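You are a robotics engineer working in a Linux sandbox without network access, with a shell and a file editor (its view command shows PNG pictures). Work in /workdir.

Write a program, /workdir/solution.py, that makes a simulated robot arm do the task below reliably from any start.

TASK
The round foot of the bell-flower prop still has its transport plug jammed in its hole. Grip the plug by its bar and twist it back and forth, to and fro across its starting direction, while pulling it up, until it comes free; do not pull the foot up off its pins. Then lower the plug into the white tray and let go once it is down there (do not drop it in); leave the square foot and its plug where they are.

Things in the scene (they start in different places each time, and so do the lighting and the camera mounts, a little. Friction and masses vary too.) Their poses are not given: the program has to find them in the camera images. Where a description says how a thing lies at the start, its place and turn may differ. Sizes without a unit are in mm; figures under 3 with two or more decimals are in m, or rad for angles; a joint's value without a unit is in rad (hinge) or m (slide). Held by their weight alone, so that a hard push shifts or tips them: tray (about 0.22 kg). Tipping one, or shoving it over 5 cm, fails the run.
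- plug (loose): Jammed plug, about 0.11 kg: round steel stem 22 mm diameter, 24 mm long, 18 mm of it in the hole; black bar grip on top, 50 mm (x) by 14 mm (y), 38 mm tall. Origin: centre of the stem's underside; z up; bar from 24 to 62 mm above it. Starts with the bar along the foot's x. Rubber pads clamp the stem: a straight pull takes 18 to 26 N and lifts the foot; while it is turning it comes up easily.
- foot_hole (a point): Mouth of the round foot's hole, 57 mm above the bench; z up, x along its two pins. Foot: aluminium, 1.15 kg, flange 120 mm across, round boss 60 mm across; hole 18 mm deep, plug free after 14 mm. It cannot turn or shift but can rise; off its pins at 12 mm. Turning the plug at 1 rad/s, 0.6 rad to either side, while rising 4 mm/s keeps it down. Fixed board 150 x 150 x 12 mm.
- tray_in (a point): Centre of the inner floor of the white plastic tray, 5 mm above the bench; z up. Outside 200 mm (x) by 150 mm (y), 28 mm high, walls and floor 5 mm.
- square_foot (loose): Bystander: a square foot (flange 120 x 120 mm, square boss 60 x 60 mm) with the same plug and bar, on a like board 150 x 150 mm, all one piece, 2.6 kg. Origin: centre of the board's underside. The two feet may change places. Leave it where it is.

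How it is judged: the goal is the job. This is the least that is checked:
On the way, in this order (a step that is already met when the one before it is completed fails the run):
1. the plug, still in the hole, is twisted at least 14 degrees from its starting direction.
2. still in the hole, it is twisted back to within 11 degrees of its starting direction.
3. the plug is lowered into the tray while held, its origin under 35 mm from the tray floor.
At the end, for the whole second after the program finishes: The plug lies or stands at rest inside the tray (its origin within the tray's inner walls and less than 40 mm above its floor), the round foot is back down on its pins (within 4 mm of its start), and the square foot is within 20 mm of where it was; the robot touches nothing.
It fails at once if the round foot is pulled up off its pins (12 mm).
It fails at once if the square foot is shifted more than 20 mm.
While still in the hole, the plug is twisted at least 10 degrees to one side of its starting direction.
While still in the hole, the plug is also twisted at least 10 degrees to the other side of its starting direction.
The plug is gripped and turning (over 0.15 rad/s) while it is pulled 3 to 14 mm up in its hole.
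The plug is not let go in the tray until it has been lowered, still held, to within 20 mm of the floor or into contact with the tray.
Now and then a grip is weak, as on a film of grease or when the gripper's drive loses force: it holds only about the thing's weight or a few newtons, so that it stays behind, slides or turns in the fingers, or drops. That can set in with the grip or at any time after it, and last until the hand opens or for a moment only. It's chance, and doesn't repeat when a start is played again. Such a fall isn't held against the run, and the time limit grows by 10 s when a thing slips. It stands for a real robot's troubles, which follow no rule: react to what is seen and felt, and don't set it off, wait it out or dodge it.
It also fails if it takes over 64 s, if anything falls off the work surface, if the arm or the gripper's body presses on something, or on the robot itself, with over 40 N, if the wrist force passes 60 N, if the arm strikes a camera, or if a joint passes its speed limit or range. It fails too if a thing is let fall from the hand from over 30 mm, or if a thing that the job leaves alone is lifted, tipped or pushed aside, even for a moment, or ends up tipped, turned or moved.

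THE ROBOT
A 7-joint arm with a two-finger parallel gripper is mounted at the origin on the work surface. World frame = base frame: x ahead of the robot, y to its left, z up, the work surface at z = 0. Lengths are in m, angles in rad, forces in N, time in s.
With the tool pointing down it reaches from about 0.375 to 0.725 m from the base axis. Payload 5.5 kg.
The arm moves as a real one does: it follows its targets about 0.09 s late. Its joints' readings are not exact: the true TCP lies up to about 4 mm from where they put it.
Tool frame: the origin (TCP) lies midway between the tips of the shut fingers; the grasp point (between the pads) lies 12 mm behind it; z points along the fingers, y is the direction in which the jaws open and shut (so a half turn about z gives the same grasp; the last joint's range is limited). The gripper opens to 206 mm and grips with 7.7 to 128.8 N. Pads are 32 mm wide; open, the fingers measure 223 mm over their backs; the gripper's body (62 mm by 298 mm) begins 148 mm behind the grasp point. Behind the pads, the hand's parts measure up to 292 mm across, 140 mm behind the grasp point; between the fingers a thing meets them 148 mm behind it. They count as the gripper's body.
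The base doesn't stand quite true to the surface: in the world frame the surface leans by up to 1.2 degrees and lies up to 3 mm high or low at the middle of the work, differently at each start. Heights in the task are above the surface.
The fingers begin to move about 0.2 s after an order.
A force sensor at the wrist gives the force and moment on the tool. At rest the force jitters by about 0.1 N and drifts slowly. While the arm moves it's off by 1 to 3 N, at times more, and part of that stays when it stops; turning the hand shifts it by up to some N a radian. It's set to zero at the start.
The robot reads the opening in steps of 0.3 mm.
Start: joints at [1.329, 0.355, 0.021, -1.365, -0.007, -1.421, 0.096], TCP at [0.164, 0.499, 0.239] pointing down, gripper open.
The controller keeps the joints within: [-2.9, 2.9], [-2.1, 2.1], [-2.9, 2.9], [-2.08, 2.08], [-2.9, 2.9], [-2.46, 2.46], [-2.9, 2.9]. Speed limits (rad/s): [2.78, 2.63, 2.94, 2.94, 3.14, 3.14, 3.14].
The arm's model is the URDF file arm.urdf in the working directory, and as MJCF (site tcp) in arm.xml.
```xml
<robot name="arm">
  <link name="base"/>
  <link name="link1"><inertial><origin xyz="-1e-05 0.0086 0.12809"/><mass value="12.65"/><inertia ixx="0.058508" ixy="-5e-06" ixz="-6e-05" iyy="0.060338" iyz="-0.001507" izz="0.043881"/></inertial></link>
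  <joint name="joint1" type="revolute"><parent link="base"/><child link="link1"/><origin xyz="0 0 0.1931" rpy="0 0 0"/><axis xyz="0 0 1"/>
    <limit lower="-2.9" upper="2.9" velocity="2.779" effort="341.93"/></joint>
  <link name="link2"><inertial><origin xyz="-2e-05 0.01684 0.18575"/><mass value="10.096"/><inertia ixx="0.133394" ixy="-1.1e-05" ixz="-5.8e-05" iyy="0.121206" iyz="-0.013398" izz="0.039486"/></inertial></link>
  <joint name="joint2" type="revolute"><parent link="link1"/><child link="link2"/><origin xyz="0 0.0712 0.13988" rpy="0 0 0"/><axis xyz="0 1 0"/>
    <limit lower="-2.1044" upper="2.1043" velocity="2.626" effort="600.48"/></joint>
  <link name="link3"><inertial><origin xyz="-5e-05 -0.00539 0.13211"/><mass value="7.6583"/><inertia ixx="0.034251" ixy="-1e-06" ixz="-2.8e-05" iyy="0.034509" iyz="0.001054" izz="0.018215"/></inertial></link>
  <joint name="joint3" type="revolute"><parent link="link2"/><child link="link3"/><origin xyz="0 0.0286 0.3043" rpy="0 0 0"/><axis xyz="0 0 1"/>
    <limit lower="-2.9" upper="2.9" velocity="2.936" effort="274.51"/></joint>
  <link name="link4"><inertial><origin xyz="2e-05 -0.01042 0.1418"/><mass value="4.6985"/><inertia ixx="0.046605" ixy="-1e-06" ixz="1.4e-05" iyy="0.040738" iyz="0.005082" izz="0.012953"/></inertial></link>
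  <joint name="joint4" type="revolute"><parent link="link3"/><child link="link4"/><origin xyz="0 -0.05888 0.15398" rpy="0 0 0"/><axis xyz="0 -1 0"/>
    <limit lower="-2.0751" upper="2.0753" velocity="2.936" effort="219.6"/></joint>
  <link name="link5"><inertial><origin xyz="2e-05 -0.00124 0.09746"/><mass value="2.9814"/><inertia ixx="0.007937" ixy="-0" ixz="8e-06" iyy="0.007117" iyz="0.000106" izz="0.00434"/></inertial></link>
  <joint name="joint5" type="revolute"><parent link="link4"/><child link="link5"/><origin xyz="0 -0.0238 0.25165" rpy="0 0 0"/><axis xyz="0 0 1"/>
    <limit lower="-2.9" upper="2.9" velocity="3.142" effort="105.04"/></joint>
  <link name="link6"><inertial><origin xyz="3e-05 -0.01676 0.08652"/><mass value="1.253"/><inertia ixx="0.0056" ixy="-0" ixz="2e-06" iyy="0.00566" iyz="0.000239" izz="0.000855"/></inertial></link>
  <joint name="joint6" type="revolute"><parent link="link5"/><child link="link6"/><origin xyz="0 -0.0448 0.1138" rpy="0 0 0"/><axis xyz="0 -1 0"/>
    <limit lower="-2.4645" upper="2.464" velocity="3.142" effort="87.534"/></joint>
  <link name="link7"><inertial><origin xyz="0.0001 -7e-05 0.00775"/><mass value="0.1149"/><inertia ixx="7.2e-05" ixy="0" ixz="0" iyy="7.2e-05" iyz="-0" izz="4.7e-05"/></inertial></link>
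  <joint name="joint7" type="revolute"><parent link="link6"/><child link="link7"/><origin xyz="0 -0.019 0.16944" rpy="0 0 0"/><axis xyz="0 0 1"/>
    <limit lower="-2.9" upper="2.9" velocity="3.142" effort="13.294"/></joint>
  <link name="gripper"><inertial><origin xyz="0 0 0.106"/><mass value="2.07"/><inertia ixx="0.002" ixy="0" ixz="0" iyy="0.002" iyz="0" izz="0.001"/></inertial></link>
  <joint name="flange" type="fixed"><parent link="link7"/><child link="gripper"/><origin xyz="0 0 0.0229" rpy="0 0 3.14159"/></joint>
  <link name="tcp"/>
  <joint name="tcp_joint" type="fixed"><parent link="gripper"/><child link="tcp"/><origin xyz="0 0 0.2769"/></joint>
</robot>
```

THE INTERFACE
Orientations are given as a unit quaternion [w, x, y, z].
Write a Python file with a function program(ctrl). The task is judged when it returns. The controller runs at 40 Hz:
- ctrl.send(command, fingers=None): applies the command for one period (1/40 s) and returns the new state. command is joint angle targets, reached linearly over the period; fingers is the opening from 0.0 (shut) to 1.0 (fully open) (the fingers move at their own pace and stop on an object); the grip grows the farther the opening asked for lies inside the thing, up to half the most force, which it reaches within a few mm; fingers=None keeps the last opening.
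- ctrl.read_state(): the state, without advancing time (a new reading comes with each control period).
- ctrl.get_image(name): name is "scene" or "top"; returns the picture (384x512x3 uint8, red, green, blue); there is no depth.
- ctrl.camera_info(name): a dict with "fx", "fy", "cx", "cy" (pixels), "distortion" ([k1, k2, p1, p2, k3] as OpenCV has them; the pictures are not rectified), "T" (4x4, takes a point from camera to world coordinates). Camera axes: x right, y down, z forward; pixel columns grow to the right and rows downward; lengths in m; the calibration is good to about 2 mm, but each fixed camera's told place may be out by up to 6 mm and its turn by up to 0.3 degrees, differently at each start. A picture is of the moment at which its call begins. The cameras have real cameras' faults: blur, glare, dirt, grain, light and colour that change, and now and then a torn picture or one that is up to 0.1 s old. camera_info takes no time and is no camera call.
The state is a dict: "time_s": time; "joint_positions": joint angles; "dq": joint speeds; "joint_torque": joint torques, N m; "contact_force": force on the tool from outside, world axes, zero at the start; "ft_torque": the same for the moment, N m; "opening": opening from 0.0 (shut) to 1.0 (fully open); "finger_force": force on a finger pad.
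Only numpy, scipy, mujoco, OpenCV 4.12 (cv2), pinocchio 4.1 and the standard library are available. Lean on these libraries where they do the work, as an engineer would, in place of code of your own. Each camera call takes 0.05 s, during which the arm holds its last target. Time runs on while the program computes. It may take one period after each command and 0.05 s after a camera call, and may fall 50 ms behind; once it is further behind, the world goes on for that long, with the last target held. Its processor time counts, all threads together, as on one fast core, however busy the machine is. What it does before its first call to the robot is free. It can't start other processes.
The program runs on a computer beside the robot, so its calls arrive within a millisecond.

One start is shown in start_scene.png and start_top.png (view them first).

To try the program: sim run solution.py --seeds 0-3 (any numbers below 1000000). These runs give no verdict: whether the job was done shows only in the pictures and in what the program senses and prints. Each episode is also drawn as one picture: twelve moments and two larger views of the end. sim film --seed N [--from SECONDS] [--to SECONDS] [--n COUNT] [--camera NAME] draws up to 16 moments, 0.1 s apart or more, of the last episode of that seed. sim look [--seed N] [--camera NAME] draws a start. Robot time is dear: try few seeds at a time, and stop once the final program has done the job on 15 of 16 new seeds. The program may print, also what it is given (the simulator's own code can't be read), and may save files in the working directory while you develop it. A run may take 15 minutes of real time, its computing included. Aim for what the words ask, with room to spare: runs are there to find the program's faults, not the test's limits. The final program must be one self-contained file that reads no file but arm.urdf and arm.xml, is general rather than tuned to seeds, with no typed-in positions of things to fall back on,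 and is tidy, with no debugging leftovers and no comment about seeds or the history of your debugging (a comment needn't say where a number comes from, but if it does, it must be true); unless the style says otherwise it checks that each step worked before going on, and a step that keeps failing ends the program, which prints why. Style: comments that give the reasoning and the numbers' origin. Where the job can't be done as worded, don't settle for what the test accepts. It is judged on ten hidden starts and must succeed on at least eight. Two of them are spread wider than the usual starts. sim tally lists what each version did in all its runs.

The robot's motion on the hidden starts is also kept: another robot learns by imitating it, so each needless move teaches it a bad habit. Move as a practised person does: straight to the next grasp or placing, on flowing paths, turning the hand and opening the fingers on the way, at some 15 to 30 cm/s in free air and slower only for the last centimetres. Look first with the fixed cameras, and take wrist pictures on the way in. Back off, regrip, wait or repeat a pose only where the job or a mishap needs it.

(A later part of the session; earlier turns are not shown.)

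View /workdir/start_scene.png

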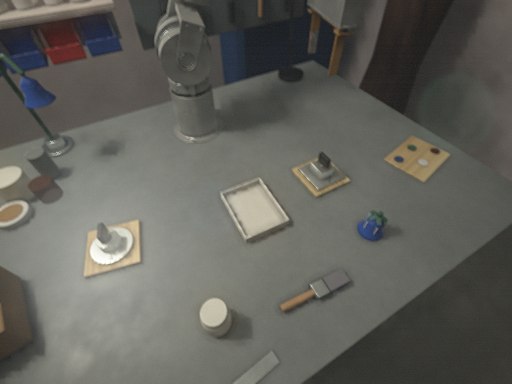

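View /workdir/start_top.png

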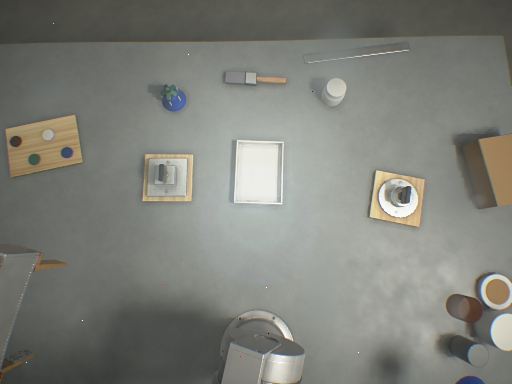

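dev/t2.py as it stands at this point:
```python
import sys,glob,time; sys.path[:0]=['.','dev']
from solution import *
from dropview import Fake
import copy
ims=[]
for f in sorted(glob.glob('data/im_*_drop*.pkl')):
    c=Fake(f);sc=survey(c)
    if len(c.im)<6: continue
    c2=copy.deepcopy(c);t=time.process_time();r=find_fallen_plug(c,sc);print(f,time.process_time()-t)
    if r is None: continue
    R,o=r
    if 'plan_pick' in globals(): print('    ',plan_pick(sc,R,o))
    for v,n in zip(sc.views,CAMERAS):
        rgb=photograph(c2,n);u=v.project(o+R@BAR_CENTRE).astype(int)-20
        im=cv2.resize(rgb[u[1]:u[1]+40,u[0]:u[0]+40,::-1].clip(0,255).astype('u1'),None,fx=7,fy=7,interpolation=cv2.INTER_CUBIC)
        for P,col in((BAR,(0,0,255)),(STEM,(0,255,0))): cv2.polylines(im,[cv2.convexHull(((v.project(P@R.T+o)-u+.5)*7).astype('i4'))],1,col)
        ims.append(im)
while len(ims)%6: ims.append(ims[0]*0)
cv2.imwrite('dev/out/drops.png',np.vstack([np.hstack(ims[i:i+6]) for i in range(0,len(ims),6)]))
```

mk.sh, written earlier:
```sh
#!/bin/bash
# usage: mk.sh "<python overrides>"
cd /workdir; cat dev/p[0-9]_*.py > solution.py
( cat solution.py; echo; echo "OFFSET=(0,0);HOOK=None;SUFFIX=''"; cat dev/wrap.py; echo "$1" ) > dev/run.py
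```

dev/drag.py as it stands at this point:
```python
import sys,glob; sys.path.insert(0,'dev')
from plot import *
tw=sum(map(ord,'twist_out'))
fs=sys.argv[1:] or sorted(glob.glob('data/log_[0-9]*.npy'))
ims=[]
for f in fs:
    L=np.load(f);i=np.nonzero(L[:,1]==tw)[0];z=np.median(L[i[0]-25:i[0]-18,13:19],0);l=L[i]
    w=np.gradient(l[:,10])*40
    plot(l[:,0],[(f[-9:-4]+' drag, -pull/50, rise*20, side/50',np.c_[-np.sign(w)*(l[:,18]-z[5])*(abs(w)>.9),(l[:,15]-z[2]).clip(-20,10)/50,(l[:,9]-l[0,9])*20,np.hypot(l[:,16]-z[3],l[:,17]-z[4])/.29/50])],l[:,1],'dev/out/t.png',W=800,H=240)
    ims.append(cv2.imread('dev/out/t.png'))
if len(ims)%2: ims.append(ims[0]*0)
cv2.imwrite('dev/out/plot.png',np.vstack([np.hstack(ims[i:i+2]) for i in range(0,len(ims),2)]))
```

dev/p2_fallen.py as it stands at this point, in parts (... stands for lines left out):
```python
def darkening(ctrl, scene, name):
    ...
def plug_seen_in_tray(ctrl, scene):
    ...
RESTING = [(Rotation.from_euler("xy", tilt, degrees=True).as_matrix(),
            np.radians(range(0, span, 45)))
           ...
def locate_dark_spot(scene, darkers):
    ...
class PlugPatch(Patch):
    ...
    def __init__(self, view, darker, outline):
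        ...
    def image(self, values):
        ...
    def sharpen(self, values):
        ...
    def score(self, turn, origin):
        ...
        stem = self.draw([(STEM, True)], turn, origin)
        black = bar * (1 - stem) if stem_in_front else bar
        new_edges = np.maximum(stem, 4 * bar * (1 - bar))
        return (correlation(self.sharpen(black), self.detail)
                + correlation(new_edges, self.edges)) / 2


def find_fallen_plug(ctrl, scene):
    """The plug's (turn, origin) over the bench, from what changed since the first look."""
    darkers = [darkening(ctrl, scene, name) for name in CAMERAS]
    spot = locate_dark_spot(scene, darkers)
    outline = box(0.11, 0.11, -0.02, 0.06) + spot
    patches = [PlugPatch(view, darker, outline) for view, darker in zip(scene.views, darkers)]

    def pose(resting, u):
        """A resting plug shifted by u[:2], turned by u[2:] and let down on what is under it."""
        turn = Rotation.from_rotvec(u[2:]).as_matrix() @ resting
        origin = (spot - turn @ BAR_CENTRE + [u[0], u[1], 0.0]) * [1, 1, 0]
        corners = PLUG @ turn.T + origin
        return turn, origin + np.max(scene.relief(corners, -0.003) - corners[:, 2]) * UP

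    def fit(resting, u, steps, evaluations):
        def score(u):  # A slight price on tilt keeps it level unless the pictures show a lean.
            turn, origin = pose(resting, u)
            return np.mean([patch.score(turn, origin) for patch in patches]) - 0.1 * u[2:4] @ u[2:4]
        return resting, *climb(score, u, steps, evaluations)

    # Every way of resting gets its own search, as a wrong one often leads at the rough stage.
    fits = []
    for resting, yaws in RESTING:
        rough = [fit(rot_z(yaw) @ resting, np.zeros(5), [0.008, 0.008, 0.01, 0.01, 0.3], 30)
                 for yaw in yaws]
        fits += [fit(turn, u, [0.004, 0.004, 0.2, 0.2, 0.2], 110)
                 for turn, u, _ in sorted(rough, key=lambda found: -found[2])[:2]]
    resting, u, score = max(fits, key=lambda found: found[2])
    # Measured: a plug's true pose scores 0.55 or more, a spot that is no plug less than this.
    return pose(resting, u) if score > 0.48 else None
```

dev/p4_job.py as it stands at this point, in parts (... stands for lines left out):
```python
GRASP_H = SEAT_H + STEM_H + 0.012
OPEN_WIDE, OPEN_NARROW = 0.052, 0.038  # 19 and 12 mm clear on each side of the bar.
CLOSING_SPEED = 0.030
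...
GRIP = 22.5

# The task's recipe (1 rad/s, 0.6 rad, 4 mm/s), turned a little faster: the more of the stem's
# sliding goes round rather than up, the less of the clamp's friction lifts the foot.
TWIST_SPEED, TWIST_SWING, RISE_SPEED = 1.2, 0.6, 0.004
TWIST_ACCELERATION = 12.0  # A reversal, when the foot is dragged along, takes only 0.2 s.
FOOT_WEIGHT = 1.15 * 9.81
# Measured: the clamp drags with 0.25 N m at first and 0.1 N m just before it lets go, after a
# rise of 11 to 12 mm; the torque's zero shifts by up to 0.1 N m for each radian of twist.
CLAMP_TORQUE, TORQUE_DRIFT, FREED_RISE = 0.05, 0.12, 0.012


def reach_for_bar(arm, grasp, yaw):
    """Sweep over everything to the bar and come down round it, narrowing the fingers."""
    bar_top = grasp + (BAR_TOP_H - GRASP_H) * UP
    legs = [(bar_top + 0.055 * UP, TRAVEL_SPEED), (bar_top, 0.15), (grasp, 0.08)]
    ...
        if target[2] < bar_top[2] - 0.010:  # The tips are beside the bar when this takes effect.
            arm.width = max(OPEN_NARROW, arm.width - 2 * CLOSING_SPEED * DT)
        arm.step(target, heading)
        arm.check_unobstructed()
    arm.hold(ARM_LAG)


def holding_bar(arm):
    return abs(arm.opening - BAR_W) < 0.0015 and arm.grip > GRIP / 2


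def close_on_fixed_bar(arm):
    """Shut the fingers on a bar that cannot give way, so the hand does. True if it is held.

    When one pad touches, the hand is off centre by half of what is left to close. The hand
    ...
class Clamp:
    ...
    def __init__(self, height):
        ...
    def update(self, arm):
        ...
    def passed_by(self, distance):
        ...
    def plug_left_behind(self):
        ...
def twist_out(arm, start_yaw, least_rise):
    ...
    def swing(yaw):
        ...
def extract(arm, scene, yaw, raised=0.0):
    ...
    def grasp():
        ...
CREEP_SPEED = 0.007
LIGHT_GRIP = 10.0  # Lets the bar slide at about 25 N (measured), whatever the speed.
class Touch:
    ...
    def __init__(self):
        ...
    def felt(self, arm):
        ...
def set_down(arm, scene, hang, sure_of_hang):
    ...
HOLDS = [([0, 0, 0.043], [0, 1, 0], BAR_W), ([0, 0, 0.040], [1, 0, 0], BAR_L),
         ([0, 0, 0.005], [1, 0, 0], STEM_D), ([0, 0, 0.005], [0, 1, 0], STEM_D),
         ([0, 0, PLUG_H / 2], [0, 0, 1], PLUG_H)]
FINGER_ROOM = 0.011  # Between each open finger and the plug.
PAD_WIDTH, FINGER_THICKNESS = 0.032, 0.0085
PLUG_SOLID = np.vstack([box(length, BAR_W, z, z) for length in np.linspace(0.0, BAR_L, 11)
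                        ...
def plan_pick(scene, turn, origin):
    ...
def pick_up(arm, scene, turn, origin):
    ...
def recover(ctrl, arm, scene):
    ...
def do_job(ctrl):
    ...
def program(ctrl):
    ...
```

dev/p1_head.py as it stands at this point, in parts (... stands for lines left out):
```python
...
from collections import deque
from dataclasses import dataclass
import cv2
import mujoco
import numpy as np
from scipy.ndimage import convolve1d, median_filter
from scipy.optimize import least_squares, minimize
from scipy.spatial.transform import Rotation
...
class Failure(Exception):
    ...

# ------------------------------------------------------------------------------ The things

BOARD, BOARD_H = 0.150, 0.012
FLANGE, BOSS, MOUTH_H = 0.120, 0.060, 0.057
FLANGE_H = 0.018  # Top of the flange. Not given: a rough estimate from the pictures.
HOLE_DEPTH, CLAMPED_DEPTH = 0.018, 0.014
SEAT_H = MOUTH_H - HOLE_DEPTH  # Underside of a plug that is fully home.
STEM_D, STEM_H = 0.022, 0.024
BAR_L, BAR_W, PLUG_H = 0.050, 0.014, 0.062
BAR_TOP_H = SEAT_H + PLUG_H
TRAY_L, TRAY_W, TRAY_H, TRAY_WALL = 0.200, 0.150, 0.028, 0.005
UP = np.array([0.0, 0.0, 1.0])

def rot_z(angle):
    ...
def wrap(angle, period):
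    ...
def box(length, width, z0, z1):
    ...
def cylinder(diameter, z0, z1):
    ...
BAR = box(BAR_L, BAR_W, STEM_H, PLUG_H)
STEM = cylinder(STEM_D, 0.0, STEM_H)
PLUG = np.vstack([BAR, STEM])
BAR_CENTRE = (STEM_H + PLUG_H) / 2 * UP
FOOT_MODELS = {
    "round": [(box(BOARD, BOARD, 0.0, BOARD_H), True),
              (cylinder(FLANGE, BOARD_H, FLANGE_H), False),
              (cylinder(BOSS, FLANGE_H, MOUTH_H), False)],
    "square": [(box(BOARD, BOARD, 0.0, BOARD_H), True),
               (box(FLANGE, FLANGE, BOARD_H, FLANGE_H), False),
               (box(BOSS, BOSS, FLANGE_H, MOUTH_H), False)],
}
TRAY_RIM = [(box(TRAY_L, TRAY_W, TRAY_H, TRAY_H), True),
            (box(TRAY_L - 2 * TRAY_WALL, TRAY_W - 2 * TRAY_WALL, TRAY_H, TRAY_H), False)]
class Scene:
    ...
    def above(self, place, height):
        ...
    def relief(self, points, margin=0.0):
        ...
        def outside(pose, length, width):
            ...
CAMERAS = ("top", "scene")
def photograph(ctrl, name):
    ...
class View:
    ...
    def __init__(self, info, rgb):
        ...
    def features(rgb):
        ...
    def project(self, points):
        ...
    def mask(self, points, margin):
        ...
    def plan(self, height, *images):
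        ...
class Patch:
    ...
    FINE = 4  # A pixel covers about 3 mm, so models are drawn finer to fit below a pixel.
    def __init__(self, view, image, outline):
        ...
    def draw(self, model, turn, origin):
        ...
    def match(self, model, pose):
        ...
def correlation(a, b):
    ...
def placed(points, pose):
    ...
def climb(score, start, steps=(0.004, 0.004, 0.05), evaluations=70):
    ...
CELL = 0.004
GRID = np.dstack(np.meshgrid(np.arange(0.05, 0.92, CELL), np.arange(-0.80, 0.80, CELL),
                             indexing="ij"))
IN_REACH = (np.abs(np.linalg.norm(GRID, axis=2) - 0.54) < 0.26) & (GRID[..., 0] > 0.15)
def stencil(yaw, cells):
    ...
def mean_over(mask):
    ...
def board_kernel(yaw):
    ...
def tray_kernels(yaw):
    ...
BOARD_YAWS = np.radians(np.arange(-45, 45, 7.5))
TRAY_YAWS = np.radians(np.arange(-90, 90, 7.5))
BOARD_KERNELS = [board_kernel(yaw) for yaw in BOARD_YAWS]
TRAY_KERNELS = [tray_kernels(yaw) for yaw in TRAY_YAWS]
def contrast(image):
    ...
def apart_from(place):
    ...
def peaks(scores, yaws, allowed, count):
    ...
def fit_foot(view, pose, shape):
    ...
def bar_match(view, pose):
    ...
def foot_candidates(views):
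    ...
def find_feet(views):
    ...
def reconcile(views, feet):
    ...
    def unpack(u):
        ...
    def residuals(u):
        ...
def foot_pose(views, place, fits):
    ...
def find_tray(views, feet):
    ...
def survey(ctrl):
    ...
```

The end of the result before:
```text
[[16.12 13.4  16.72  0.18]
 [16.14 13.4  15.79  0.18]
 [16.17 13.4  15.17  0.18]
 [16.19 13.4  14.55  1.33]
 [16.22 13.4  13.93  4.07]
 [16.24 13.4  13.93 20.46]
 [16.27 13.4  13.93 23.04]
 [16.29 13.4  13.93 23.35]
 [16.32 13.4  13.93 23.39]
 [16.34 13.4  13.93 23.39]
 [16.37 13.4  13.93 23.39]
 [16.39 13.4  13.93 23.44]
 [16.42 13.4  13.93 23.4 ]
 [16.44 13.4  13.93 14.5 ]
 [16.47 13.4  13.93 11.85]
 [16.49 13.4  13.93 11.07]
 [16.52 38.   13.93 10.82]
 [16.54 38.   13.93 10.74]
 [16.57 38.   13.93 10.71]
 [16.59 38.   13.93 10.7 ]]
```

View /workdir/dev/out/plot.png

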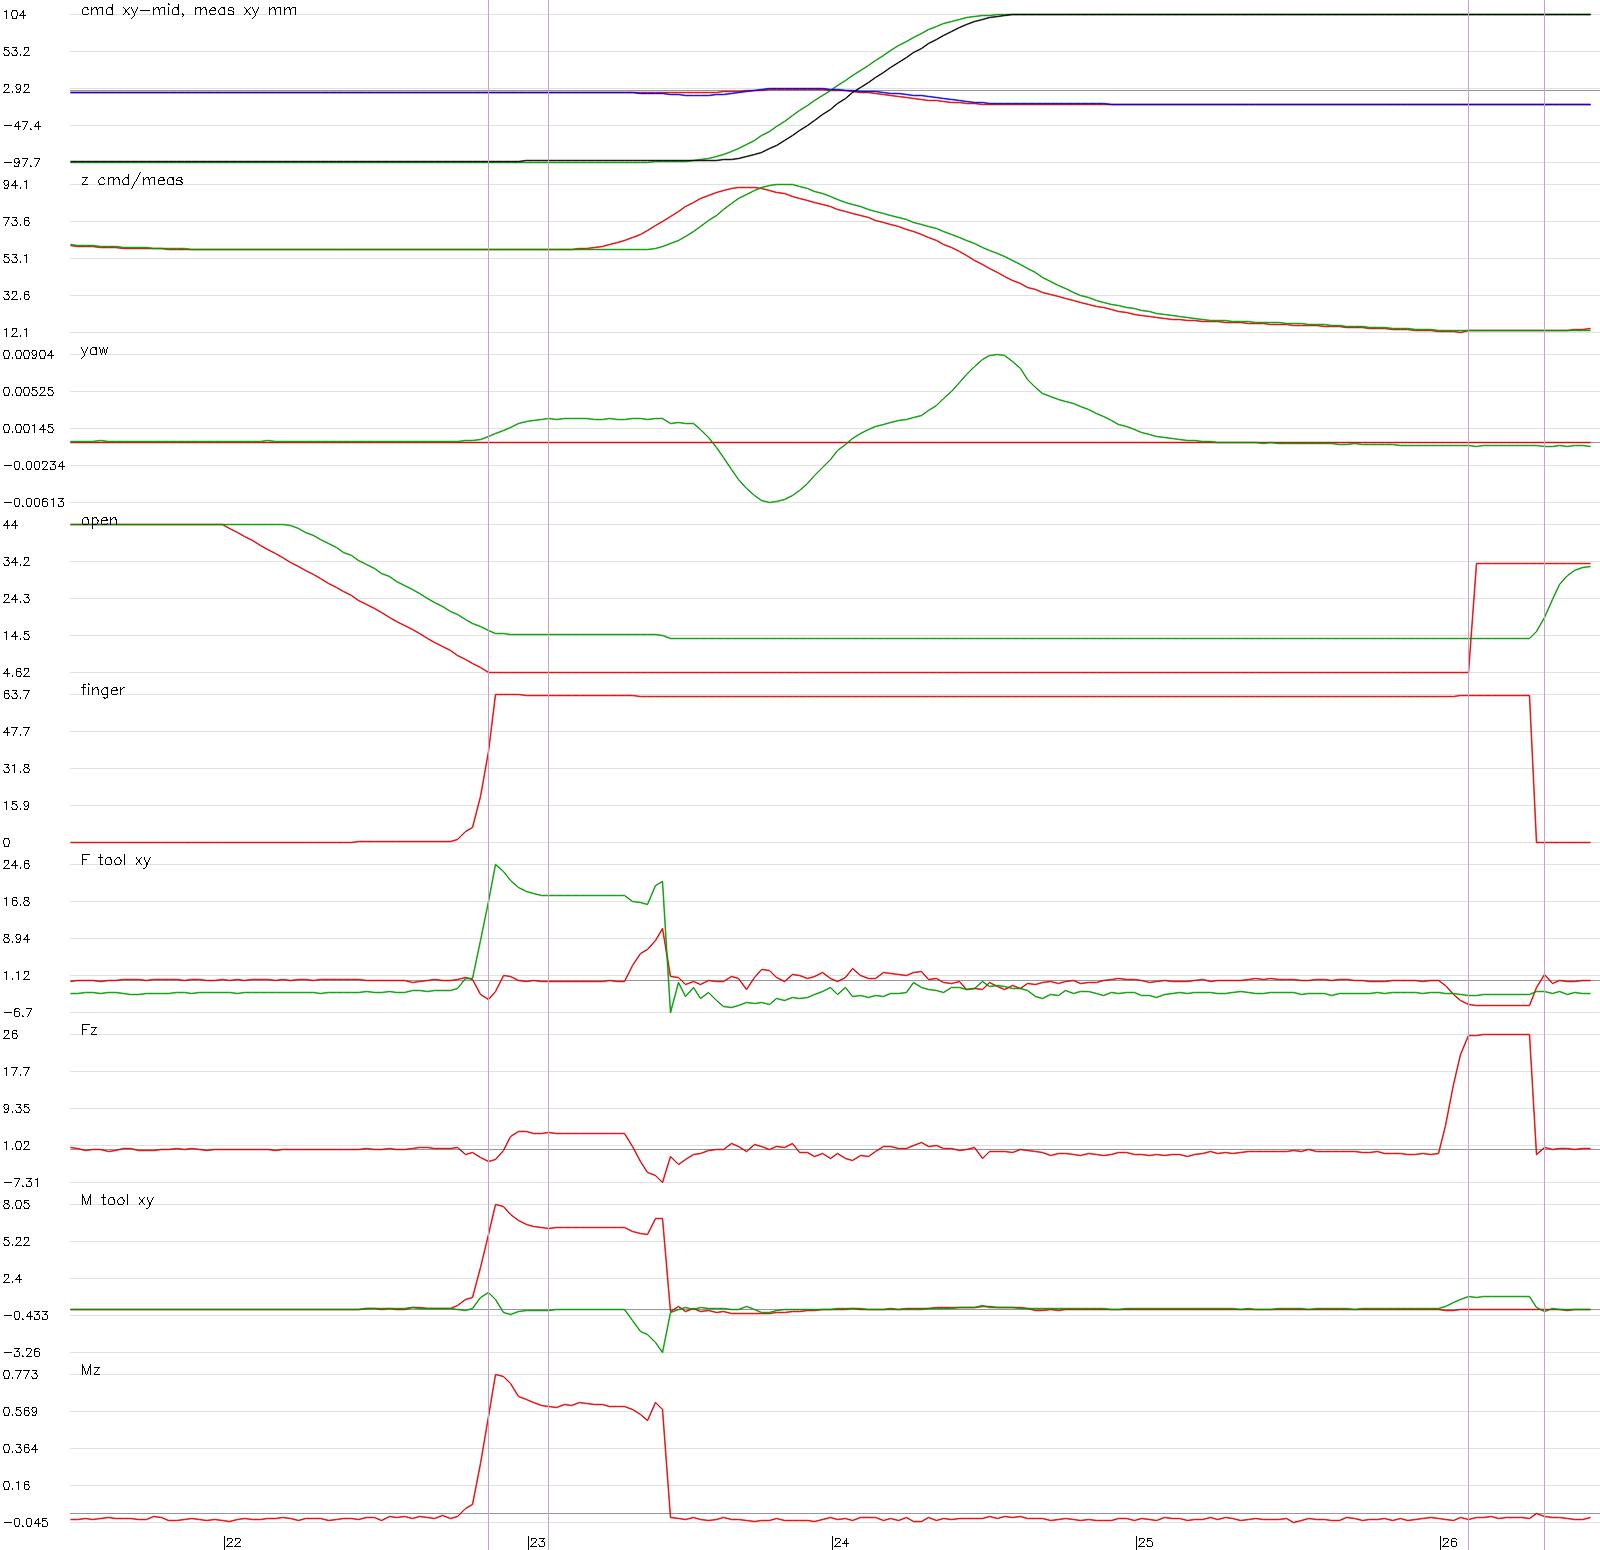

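```bash
cd /workdir; python3 - <<'E'
import numpy as np,glob
tw=sum(map(ord,'twist_out'))
print([(L:=np.load(f))[L[:,1]==tw,12][2:120].min().round(1).item() for f in glob.glob('data/log_[0-9]*.npy')])
p='dev/p2_fallen.py';s=open(p).read()
a=s.index("def find_fallen_plug")
s=s[:a]+'''def find_fallen_plug(ctrl, scene):
    """The plug's (turn, origin) over the bench, from what changed since the first look."""
    darkers = [darkening(ctrl, scene, name) for name in CAMERAS]
    spot = locate_dark_spot(scene, darkers)
    outline = box(0.11, 0.11, -0.02, 0.06) + spot
    patches = [PlugPatch(view, darker, outline) for view, darker in zip(scene.views, darkers)]

    def lying(turn, shift):
        """The origin of a plug whose bar is near the spot, let down on what is under it."""
        origin = (spot - turn @ BAR_CENTRE + [*shift, 0.0]) * [1, 1, 0]
        corners = PLUG @ turn.T + origin
        return origin + np.max(scene.relief(corners, -0.003) - corners[:, 2]) * UP

    def in_hole(_, shift):
        """The origin of a plug that stands on the clamp, from which it can hardly shift."""
        return np.array([*(scene.round_foot[:2] + 0.2 * shift), SEAT_H + FREED_RISE])

    def fit(place, resting, u, steps, evaluations):
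        """Search over a shift u[:2] and a turn u[2:] from a resting turn."""
        def pose(u):
            turn = Rotation.from_rotvec(u[2:]).as_matrix() @ resting
            return turn, place(turn, u[:2])

        def score(u):  # A slight price on tilt keeps it level unless the pictures show a lean.
            turn, origin = pose(u)
            return np.mean([patch.score(turn, origin) for patch in patches]) - 0.1 * u[2:4] @ u[2:4]

        u, best = climb(score, u, steps, evaluations)
        return best, resting, u, pose(u)

    # Every way of resting gets its own search, as a wrong one often leads at the rough stage.
    fits = []
    for place, (resting, yaws) in [(in_hole, RESTING[0])] + [(lying, way) for way in RESTING]:
        rough = [fit(place, rot_z(yaw) @ resting, np.zeros(5), [0.008, 0.008, 0.01, 0.01, 0.3], 30)
                 for yaw in yaws]
        fits += [fit(place, turn, u, [0.004, 0.004, 0.2, 0.2, 0.2], 110)
                 for _, turn, u, _ in sorted(rough, key=lambda found: -found[0])[:2]]
    best, _, _, pose = max(fits, key=lambda found: found[0])
    print("fallen", np.round([f[0] for f in fits], 2), spot, pose[0][:, 2].round(2), pose[1])
    # Measured: a plug's true pose scores 0.55 or more, a spot that is no plug less than this.
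    return pose if best > 0.48 else None

'''
open(p,'w').write(s)
p='dev/p4_job.py';s=open(p).read()
s=s.replace("CLAMP_TORQUE, TORQUE_DRIFT, FREED_RISE = 0.05, 0.12, 0.012","CLAMP_TORQUE, TORQUE_DRIFT = 0.05, 0.12").replace("""0.1 N m just before it lets go, after a
# rise of 11 to 12 mm; the torque's zero shifts""","""0.1 N m just before it lets go;
# the torque's zero shifts""")
s=s.replace("""def holding_bar(arm):
    return abs(arm.opening - BAR_W) < 0.0015 and arm.grip > GRIP / 2""",'''def holding_bar(arm):
    """A sound grip keeps its force within a few newtons; a failing drive sags far more."""
    return abs(arm.opening - BAR_W) < 0.0015 and arm.grip > 0.7 * GRIP''')
open(p,'w').write(s)
p='dev/p1_head.py';s=open(p).read()
s=s.replace("SEAT_H = MOUTH_H","FREED_RISE = 0.012  # Measured: the hand's rise at which the clamp's drag ends.\nSEAT_H = MOUTH_H")
open(p,'w').write(s)
E
dev/mk.sh ""; sed -i "s/    if 'plan_pick'.*//" dev/t2.py; python3 dev/t2.py
```

View /workdir/dev/out/drops.png

```text
[22.9, 23.0, 23.3, 23.0, 23.0, 5.9, 22.9, 5.8, 22.6]
fallen [0.   0.   0.38 0.38 0.34 0.34 0.6  0.61 0.38 0.38] [0.526 0.152 0.01 ] [-0.97  0.22 -0.1 ] [0.56339155 0.15569176 0.01356443]
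data/im_33343_drop.pkl 1.001869999
fallen [0.   0.   0.36 0.37 0.37 0.37 0.58 0.59 0.36 0.35] [0.518 0.152 0.01 ] [-0.91  0.41 -0.11] [0.55986603 0.14552915 0.01389725]
data/im_33343_drop2.pkl 0.9993540930000004
fallen [0.66 0.66 0.63 0.63 0.55 0.53 0.46 0.41 0.6  0.6 ] [0.466 0.272 0.1  ] [-0.   -0.04  1.  ] [0.45436209 0.27674277 0.051     ]
data/im_33343_drop3.pkl 1.0382510390000004
fallen [0.   0.   0.41 0.38 0.4  0.35 0.67 0.67 0.43 0.42] [0.722 0.212 0.01 ] [-0.84  0.54 -0.11] [0.75539262 0.18460187 0.01354497]
data/im_43865_drop.pkl 1.0135339669999999
fallen [0.   0.   0.4  0.4  0.4  0.4  0.68 0.68 0.46 0.41] [0.63  0.272 0.01 ] [-0.18  0.98 -0.1 ] [0.63177523 0.22991477 0.01340111]
data/im_43865_drop2.pkl 1.0479423630000007
fallen [0.   0.   0.33 0.33 0.39 0.38 0.69 0.69 0.47 0.47] [ 0.446 -0.024  0.01 ] [-0.17  0.99 -0.04] [ 0.45113013 -0.06357056  0.016853  ]
data/im_47308_drop.pkl 0.9875933809999999
fallen [0.   0.   0.32 0.32 0.37 0.39 0.7  0.7  0.48 0.47] [ 0.442 -0.036  0.01 ] [-0.04  1.   -0.09] [ 0.44444504 -0.0787629   0.01800846]
data/im_47308_drop2.pkl 1.159585913999999
fallen [0.67 0.67 0.66 0.66 0.55 0.52 0.37 0.4  0.7  0.7 ] [ 0.486 -0.276  0.1  ] [ 0.78 -0.11  0.61] [ 0.44601096 -0.27264129  0.06565161]
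data/im_47308_drop3.pkl 1.1172061210000006
fallen [0.   0.   0.32 0.32 0.35 0.36 0.65 0.65 0.45 0.45] [ 0.674 -0.132  0.01 ] [ 0.43  0.9  -0.11] [ 0.6470966  -0.15816576  0.01353005]
data/im_57394_drop.pkl 1.0839815170000016
fallen [0.   0.   0.27 0.29 0.34 0.34 0.65 0.64 0.44 0.44] [ 0.674 -0.132  0.01 ] [ 0.34  0.93 -0.11] [ 0.6472884  -0.16176429  0.01364582]
data/im_57394_drop2.pkl 1.0300227060000005
fallen [0.   0.   0.42 0.38 0.68 0.67 0.49 0.47 0.46 0.43] [0.566 0.2   0.01 ] [-0.03  0.01 -1.  ] [0.57073368 0.18162086 0.06282809]
data/im_94017_drop.pkl 1.0532530639999997
fallen [0.   0.   0.39 0.39 0.41 0.42 0.71 0.71 0.47 0.47] [0.51 0.2  0.01] [-0.19  0.98 -0.11] [0.50589799 0.15741782 0.01362084]
data/im_94017_drop2.pkl 1.027614665999998
fallen [0.   0.   0.17 0.17 0.2  0.2  0.3  0.29 0.21 0.21] [0.198 0.352 0.01 ] [ 0.93 -0.37 -0.01] [0.15425627 0.37805587 0.01116098]
data/im_94754_drop.pkl 0.9357833380000002
fallen [0.16 0.16 0.34 0.36 0.36 0.33 0.56 0.56 0.44 0.39] [ 0.586 -0.384  0.03 ] [-0.83 -0.55  0.06] [ 0.6243474  -0.36670496  0.01093502]
data/im_94754_drop2.pkl 1.0288358869999996
```

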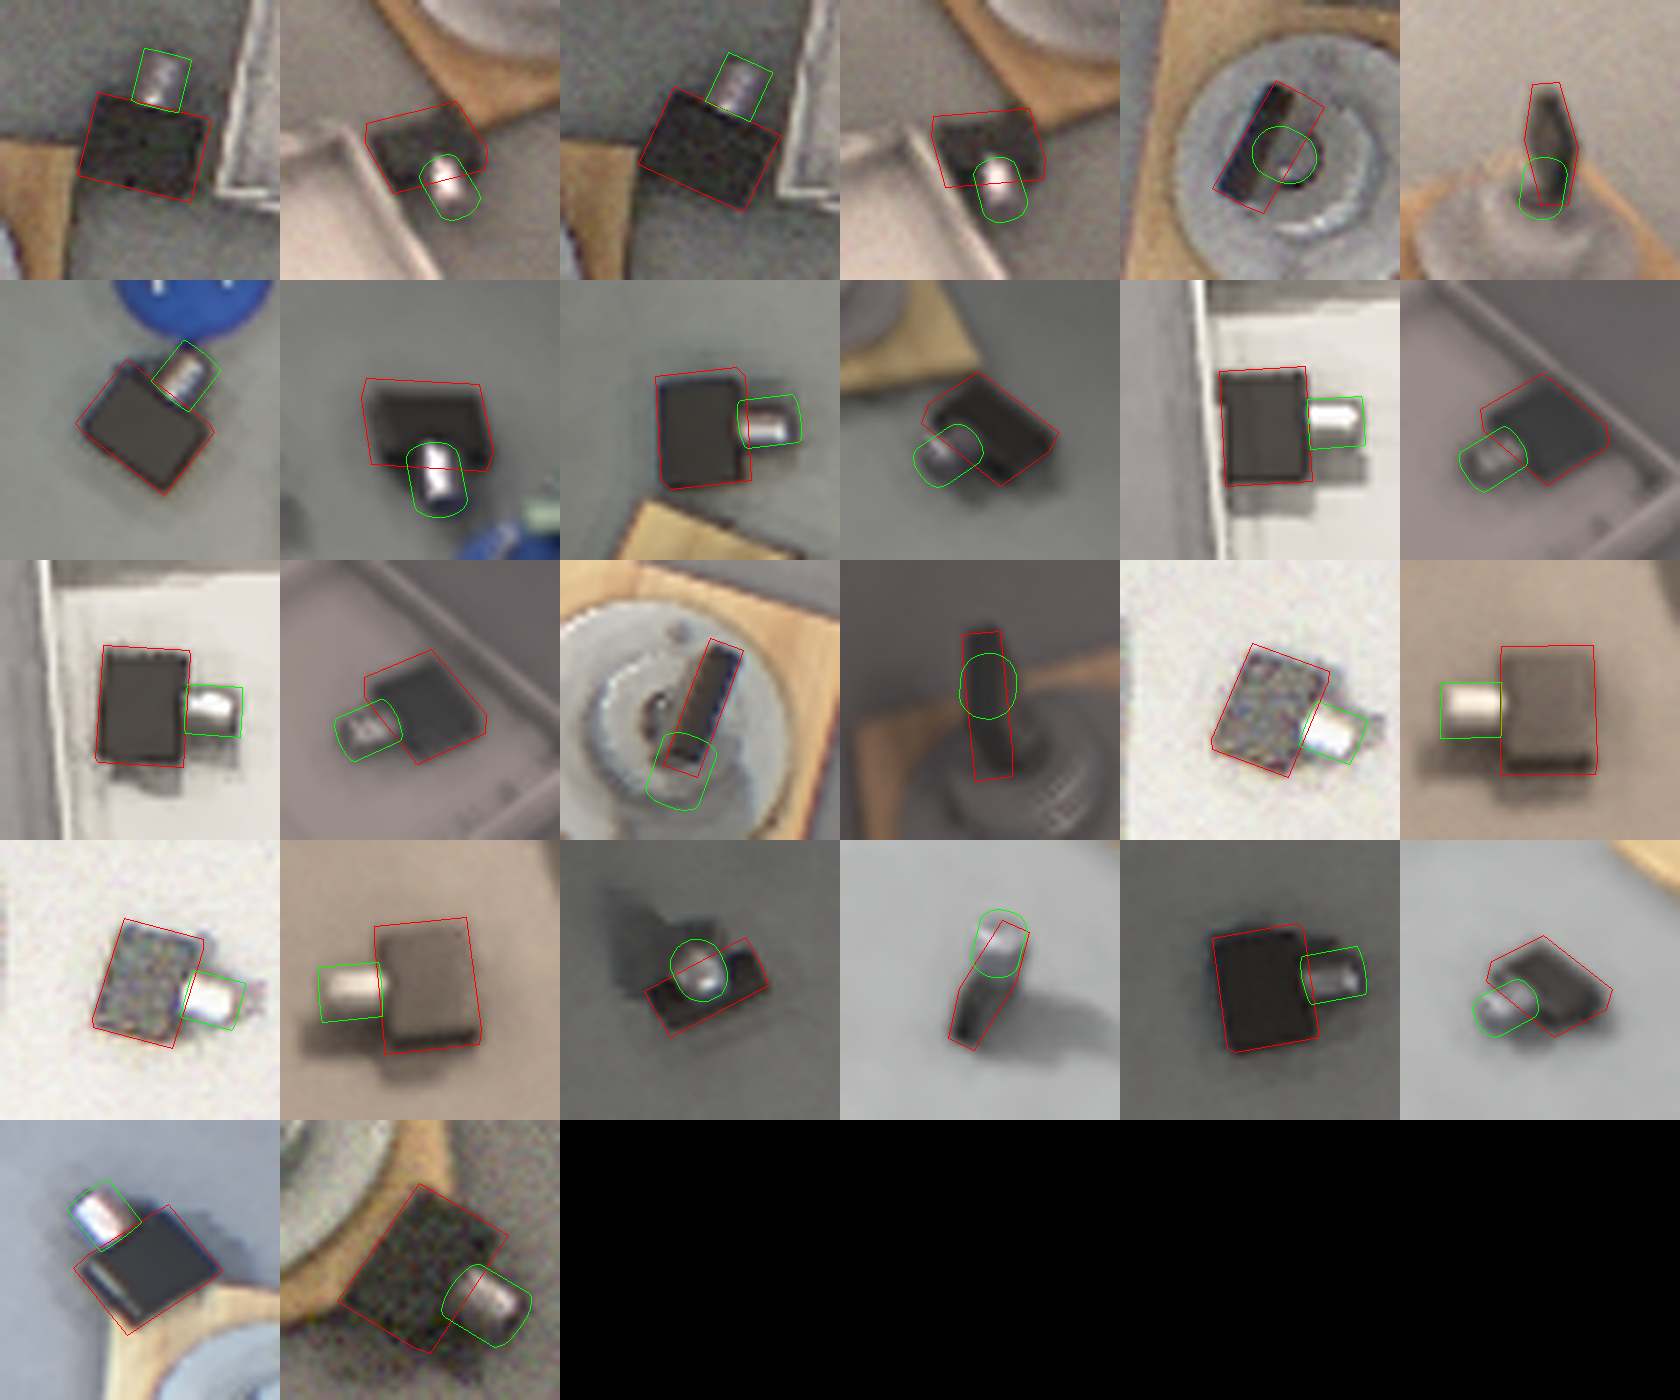

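```bash
cd /workdir; python3 - <<'E'
import re
p='dev/p2_fallen.py';s=open(p).read()
s=s.replace("        return best, resting, u, pose(u)","        # Balanced on the boss it would look much the same, but the hole is far likelier.\n        return best + 0.08 * (place is in_hole), resting, u, pose(u)")
open(p,'w').write(s)
E
dev/mk.sh ""; python3 dev/t2.py | grep -B1 drop3; sed -i '/print("fallen"/d' dev/p2_fallen.py; dev/mk.sh ""; awk 'length>100{print FNR": "length}' solution.py; grep -n "print(" solution.py; sed -n '/^def grasp_yaw/,/^class Clamp/p' solution.py; tail -25 solution.py; sim run solution.py --seeds 2000-2007
```

```text
fallen [0.74 0.74 0.63 0.63 0.55 0.53 0.46 0.41 0.6  0.6 ] [0.466 0.272 0.1  ] [-0.   -0.04  1.  ] [0.45436209 0.27674277 0.051     ]
data/im_33343_drop3.pkl 1.0324308360000005
--
fallen [0.75 0.75 0.66 0.66 0.55 0.52 0.37 0.4  0.7  0.7 ] [ 0.486 -0.276  0.1  ] [-0.08  0.01  1.  ] [ 0.48167593 -0.27352523  0.051     ]
data/im_47308_drop3.pkl 1.1495710629999998
845:            print("The fingers did not get a firm hold of the bar.")
855:        print("The grip slipped while twisting.")
1016:            print("The plug is not where it should be: looking for it.")
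1027:        print("The plug is in the tray.")
1029:        print(f"Stopped: {failure}.")
def grasp_yaw(yaw, place):
    """Of the two yaws that give the same grasp, the one that keeps joint 7 nearer mid-range."""
    facing = np.arctan2(place[1], place[0])
    return facing + wrap(yaw - facing, np.pi)


# ------------------------------------------------------------------------------ Freeing the plug

# Fingertips 12 mm above the bar's lower edge and 18 mm above the boss: 26 mm of pad on the bar,
# and room for the height to be some 10 mm out.
GRASP_H = SEAT_H + STEM_H + 0.012
OPEN_WIDE, OPEN_NARROW = 0.052, 0.038  # 19 and 12 mm clear on each side of the bar.
CLOSING_SPEED = 0.030
# The pads' friction is about 1 (measured), so this grip holds 45 N: three times the hardest
# pull needed, yet the bar slides before a knock can take the wrist to its 60 N limit.
GRIP = 22.5

# The task's recipe (1 rad/s, 0.6 rad, 4 mm/s), turned a little faster: the more of the stem's
# sliding goes round rather than up, the less of the clamp's friction lifts the foot.
TWIST_SPEED, TWIST_SWING, RISE_SPEED = 1.2, 0.6, 0.004
TWIST_ACCELERATION = 12.0  # A reversal, when the foot is dragged along, takes only 0.2 s.
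FOOT_WEIGHT = 1.15 * 9.81
# Measured: the clamp drags with 0.25 N m at first and 0.1 N m just before it lets go;
# the torque's zero shifts by up to 0.1 N m for each radian of twist.
CLAMP_TORQUE, TORQUE_DRIFT = 0.05, 0.12


def reach_for_bar(arm, grasp, yaw):
    """Sweep over everything to the bar and come down round it, narrowing the fingers."""
    bar_top = grasp + (BAR_TOP_H - GRASP_H) * UP
    legs = [(bar_top + 0.055 * UP, TRAVEL_SPEED), (bar_top, 0.15), (grasp, 0.08)]
    arm.width = OPEN_WIDE
    for target, heading in arm.route(legs, yaw):
        if target[2] < bar_top[2] - 0.010:  # The tips are beside the bar when this takes effect.
            arm.width = max(OPEN_NARROW, arm.width - 2 * CLOSING_SPEED * DT)
        arm.step(target, heading)
        arm.check_unobstructed()
    arm.hold(ARM_LAG)


def holding_bar(arm):
    """A sound grip keeps its force within a few newtons; a failing drive sags far more."""
    return abs(arm.opening - BAR_W) < 0.0015 and arm.grip > 0.7 * GRIP


def close_on_fixed_bar(arm):
    """Shut the fingers on a bar that cannot give way, so the hand does. True if it is held.

    When one pad touches, the hand is off centre by half of what is left to close. The hand
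    crosses that distance while the fingers finish, so that pad stays where it is.
    """
    across, shut = rot_z(arm.yaw)[:, 1], BAR_W - GRIP / GRIP_STIFFNESS
    to_go, touched, time_shut = 0.0, False, 0.0
    for _ in range(round(3.0 / DT)):
        push = arm.side_force @ across
        if not touched and abs(push) > 1.0:  # Ten times the sensor's jitter.
            touched, to_go = True, np.sign(push) * max(arm.opening - BAR_W, 0.0) / 2
        shift = np.clip(to_go, -CLOSING_SPEED * DT, CLOSING_SPEED * DT)
        to_go -= shift
        if abs(push) < 8.0 or arm.opening < BAR_W + 0.001:  # Else let the hand catch up first.
            arm.width = max(shut, arm.width - CLOSING_SPEED * DT)
        # After the descent the joints' friction is still loaded downward, and a sideways shift
        # would dip the hand onto the plug (measured: up to 39 N). Easing up unloads it.
        arm.step(arm.target + shift * across + 0.0025 * DT * UP)
        if holding_bar(arm):
            return True
        time_shut += DT * (arm.width == shut)
        if time_shut > FINGER_DELAY + 0.4:
            break
    return False


class Clamp:
    return pick_up(arm, scene, turn, origin)


# ------------------------------------------------------------------------------ The job

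def do_job(ctrl):
    scene = survey(ctrl)
    arm = Arm(ctrl)
    hang = extract(arm, scene, scene.round_foot[2])
    for attempt in range(4):
        if attempt:
            print("The plug is not where it should be: looking for it.")
            hang = recover(ctrl, arm, scene)
        if hang is not None and set_down(arm, scene, hang, sure_of_hang=attempt == 0):
            if plug_seen_in_tray(ctrl, scene):
                return
    raise Failure("the plug was lost or missed four times")


def program(ctrl):
    try:
        do_job(ctrl)
        print("The plug is in the tray.")
    except Failure as failure:
        print(f"Stopped: {failure}.")
seed 2000: ran (16.02 s, 0.52 s of it while the program computed)
  peaks (forces smoothed over 0.04 s; joint_speed as a share of its limit): {'wrist_N': 18.78, 'joint_speed': 0.38}
  printed:
    The plug is in the tray.
seed 2001: ran (16.42 s, 0.49 s of it while the program computed)
  peaks (forces smoothed over 0.04 s; joint_speed as a share of its limit): {'wrist_N': 17.76, 'joint_speed': 0.38}
  printed:
    The plug is in the tray.
seed 2002: ran (15.36 s, 0.51 s of it while the program computed)
  peaks (forces smoothed over 0.04 s; joint_speed as a share of its limit): {'wrist_N': 17.7, 'joint_speed': 0.39}
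  printed:
    The plug is in the tray.
seed 2003: ran (17.82 s, 0.49 s of it while the program computed)
  peaks (forces smoothed over 0.04 s; joint_speed as a share of its limit): {'wrist_N': 19.99, 'joint_speed': 0.39}
  printed:
    The plug is in the tray.
seed 2004: ran (15.9 s, 0.5 s of it while the program computed)
  peaks (forces smoothed over 0.04 s; joint_speed as a share of its limit): {'wrist_N': 19.5, 'joint_speed': 0.38}
  printed:
    The plug is in the tray.
seed 2005: ran (14.87 s, 0.53 s of it while the program computed)
  peaks (forces smoothed over 0.04 s; joint_speed as a share of its limit): {'wrist_N': 15.36, 'joint_speed': 0.38}
  printed:
    The plug is in the tray.
seed 2006: ran (15.34 s, 0.49 s of it while the program computed)
  peaks (forces smoothed over 0.04 s; joint_speed as a share of its limit): {'wrist_N': 17.67, 'joint_speed': 0.38}
  printed:
    The plug is in the tray.
seed 2007: ran (15.13 s, 0.51 s of it while the program computed)
  peaks (forces smoothed over 0.04 s; joint_speed as a share of its limit): {'wrist_N': 18.18, 'joint_speed': 0.38}
  printed:
    The plug is in the tray.
seed 2000 drawn, picture: /workdir/pics/film_78_2000.png
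seed 2001 drawn, picture: /workdir/pics/film_78_2001.png
seed 2002 drawn, picture: /workdir/pics/film_78_2002.png
seed 2003 drawn, picture: /workdir/pics/film_78_2003.png
seed 2004 drawn, picture: /workdir/pics/film_78_2004.png
seed 2005 drawn, picture: /workdir/pics/film_78_2005.png
seed 2006 drawn, picture: /workdir/pics/film_78_2006.png
seed 2007 drawn, picture: /workdir/pics/film_78_2007.png
8 run
```

```bash
cd /workdir; sim run solution.py --seeds 2008-2015 | grep -v drawn; python3 - <<'E'
import cv2,glob,numpy as np
fs=sorted(glob.glob('pics/film_*_20[01][0-9].png'),key=lambda f:f[-8:]);ims=[]
for f in fs:
    im=cv2.imread(f)[675:,600:][110:400,60:540].copy();cv2.putText(im,f[-8:-4],(5,20),0,.7,(0,255,255),2);ims.append(im)
cv2.imwrite('dev/out/ends.png',np.vstack([np.hstack(ims[i:i+4]) for i in range(0,16,4)]))
E
sim tally solution.py
```

View /workdir/dev/out/ends.png

```text
seed 2008: ran (16.01 s, 0.48 s of it while the program computed)
  peaks (forces smoothed over 0.04 s; joint_speed as a share of its limit): {'wrist_N': 17.56, 'joint_speed': 0.39}
  printed:
    The plug is in the tray.
seed 2009: ran (13.92 s, 0.57 s of it while the program computed)
  peaks (forces smoothed over 0.04 s; joint_speed as a share of its limit): {'wrist_N': 19.3, 'joint_speed': 0.39}
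  printed:
    The plug is in the tray.
seed 2010: ran (14.1 s, 0.5 s of it while the program computed)
  peaks (forces smoothed over 0.04 s; joint_speed as a share of its limit): {'wrist_N': 17.27, 'joint_speed': 0.39}
  printed:
    The plug is in the tray.
seed 2011: ran (16.32 s, 0.49 s of it while the program computed)
  peaks (forces smoothed over 0.04 s; joint_speed as a share of its limit): {'wrist_N': 16.5, 'joint_speed': 0.38}
  printed:
    The plug is in the tray.
seed 2012: ran (14.02 s, 0.49 s of it while the program computed)
  peaks (forces smoothed over 0.04 s; joint_speed as a share of its limit): {'wrist_N': 20.19, 'joint_speed': 0.38}
  printed:
    The plug is in the tray.
seed 2013: ran (16.52 s, 0.54 s of it while the program computed)
  peaks (forces smoothed over 0.04 s; joint_speed as a share of its limit): {'wrist_N': 17.86, 'joint_speed': 0.39}
  printed:
    The plug is in the tray.
seed 2014: ran (14.52 s, 0.54 s of it while the program computed)
  peaks (forces smoothed over 0.04 s; joint_speed as a share of its limit): {'wrist_N': 14.21, 'joint_speed': 0.38}
  printed:
    The plug is in the tray.
seed 2015: ran (16.17 s, 0.5 s of it while the program computed)
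  peaks (forces smoothed over 0.04 s; joint_speed as a share of its limit): {'wrist_N': 19.94, 'joint_speed': 0.39}
  printed:
    The plug is in the tray.
8 run
versions 1-1: 12 runs
version 2, dev/exp1.py: 1 runs, on seeds 1; peak wrist force 48 N, highest fall 0 mm, largest shift of a thing to be left alone 0 mm
version 3, dev/exp2.py: 1 runs, on seeds 1; peak wrist force 45 N, highest fall 0 mm, largest shift of a thing to be left alone 0 mm
version 4, dev/run.py: 1 runs, on seeds 1; peak wrist force 26 N, highest fall 0 mm, largest shift of a thing to be left alone 0 mm
version 5, dev/run.py: 8 runs, on seeds 2-9; peak wrist force 35 N, highest fall 0 mm, largest shift of a thing to be left alone 0 mm
version 6, dev/run.py: 6 runs, on seeds 4-9; peak wrist force 14 N, highest fall 64 mm, largest shift of a thing to be left alone 0 mm
version 7, dev/run.py: 6 runs, on seeds 4-9; peak wrist force 34 N, highest fall 68 mm, largest shift of a thing to be left alone 0 mm
version 8, dev/cap.py: 24 runs, on seeds 100-123; peak wrist force 0 N, highest fall 0 mm, largest shift of a thing to be left alone 0 mm
version 9, dev/run.py: 4 runs, on seeds 1-4; peak wrist force 14 N, highest fall 0 mm, largest shift of a thing to be left alone 0 mm
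version 10, dev/run.py: 4 runs, on seeds 1-4; peak wrist force 20 N, highest fall 0 mm, largest shift of a thing to be left alone 0 mm
version 11, dev/run.py: 2 runs, on seeds 6-7; peak wrist force 26 N, highest fall 0 mm, largest shift of a thing to be left alone 0 mm
version 12, dev/run.py: 1 runs, on seeds 4; peak wrist force 13 N, highest fall 45 mm, largest shift of a thing to be left alone 0 mm
version 13, solution.py as it stands: 16 runs, on seeds 2000-2015; peak wrist force 20 N, highest fall 0 mm, largest shift of a thing to be left alone 0 mm
```

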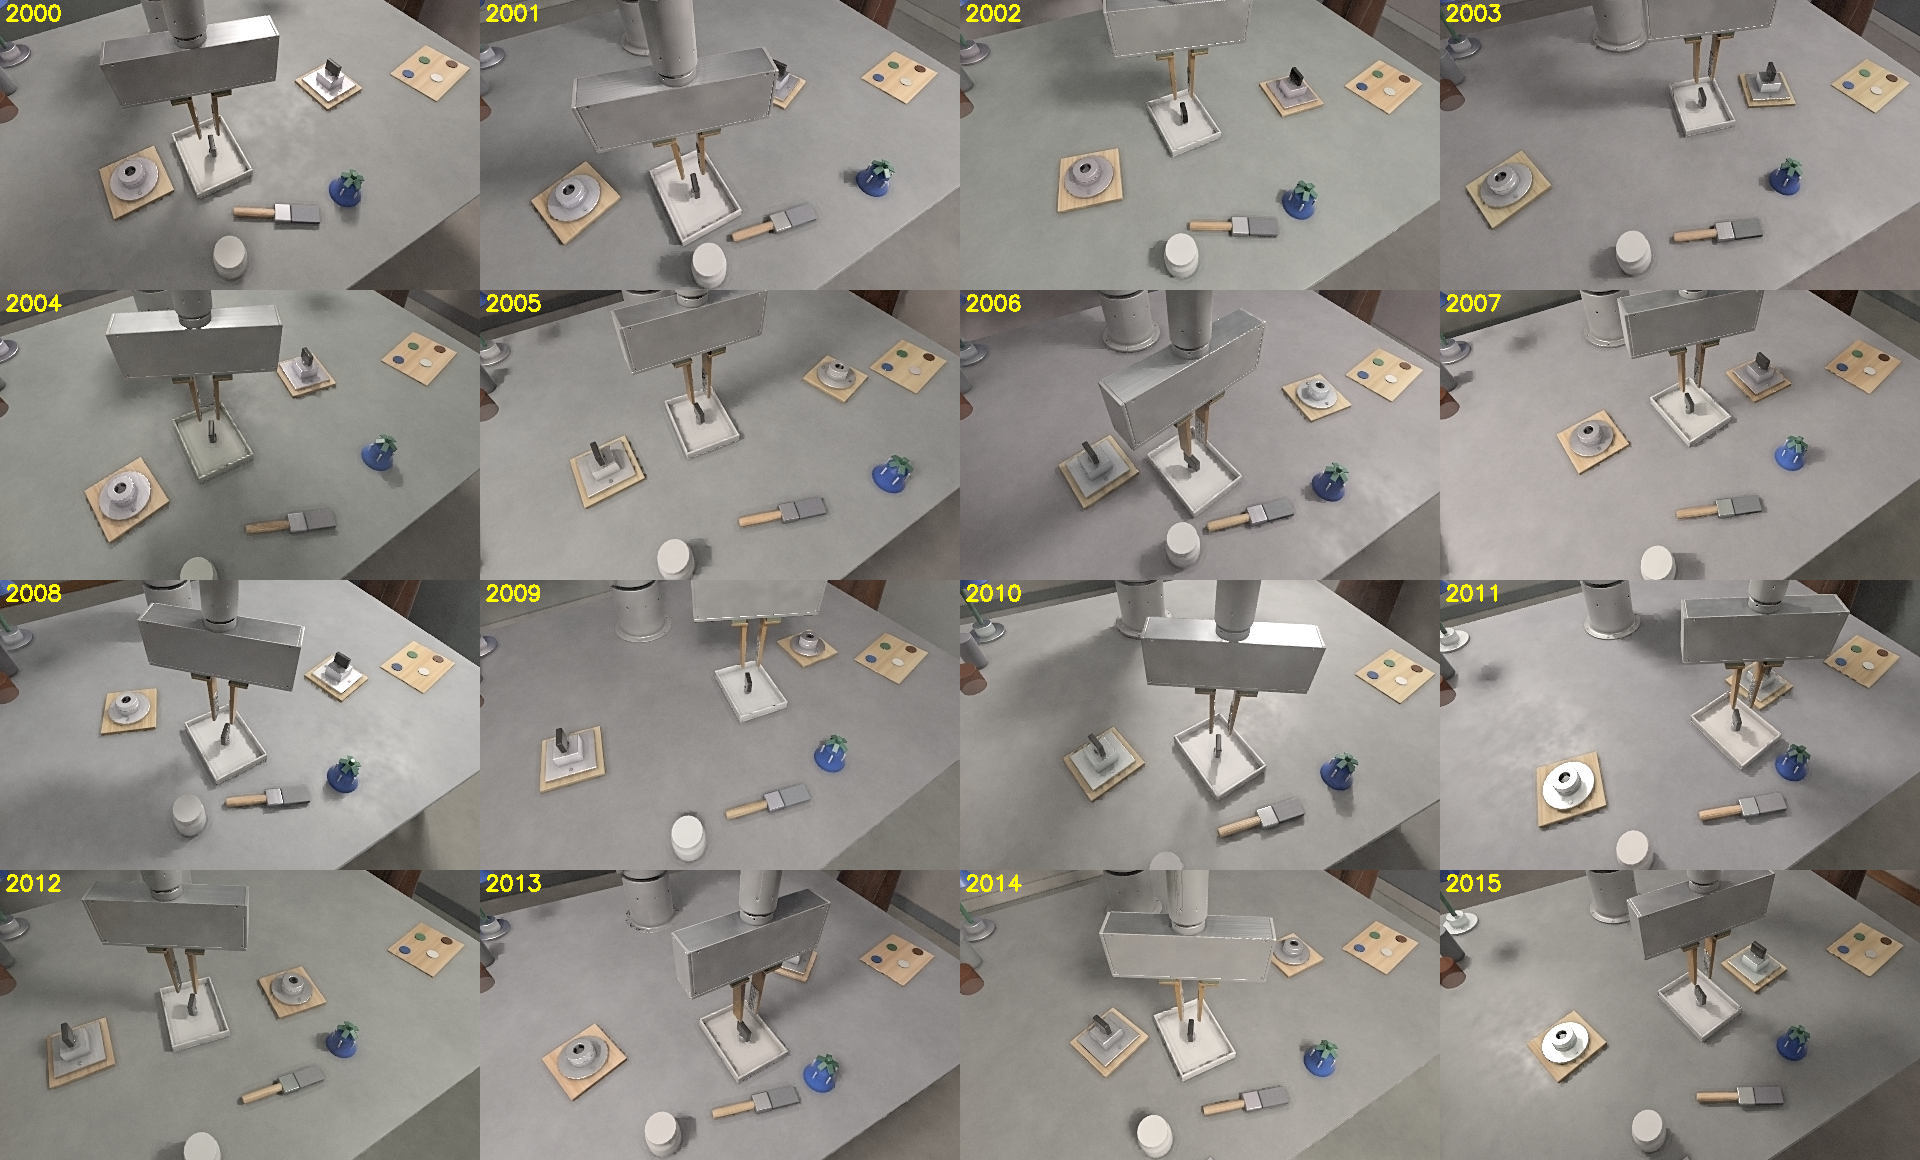

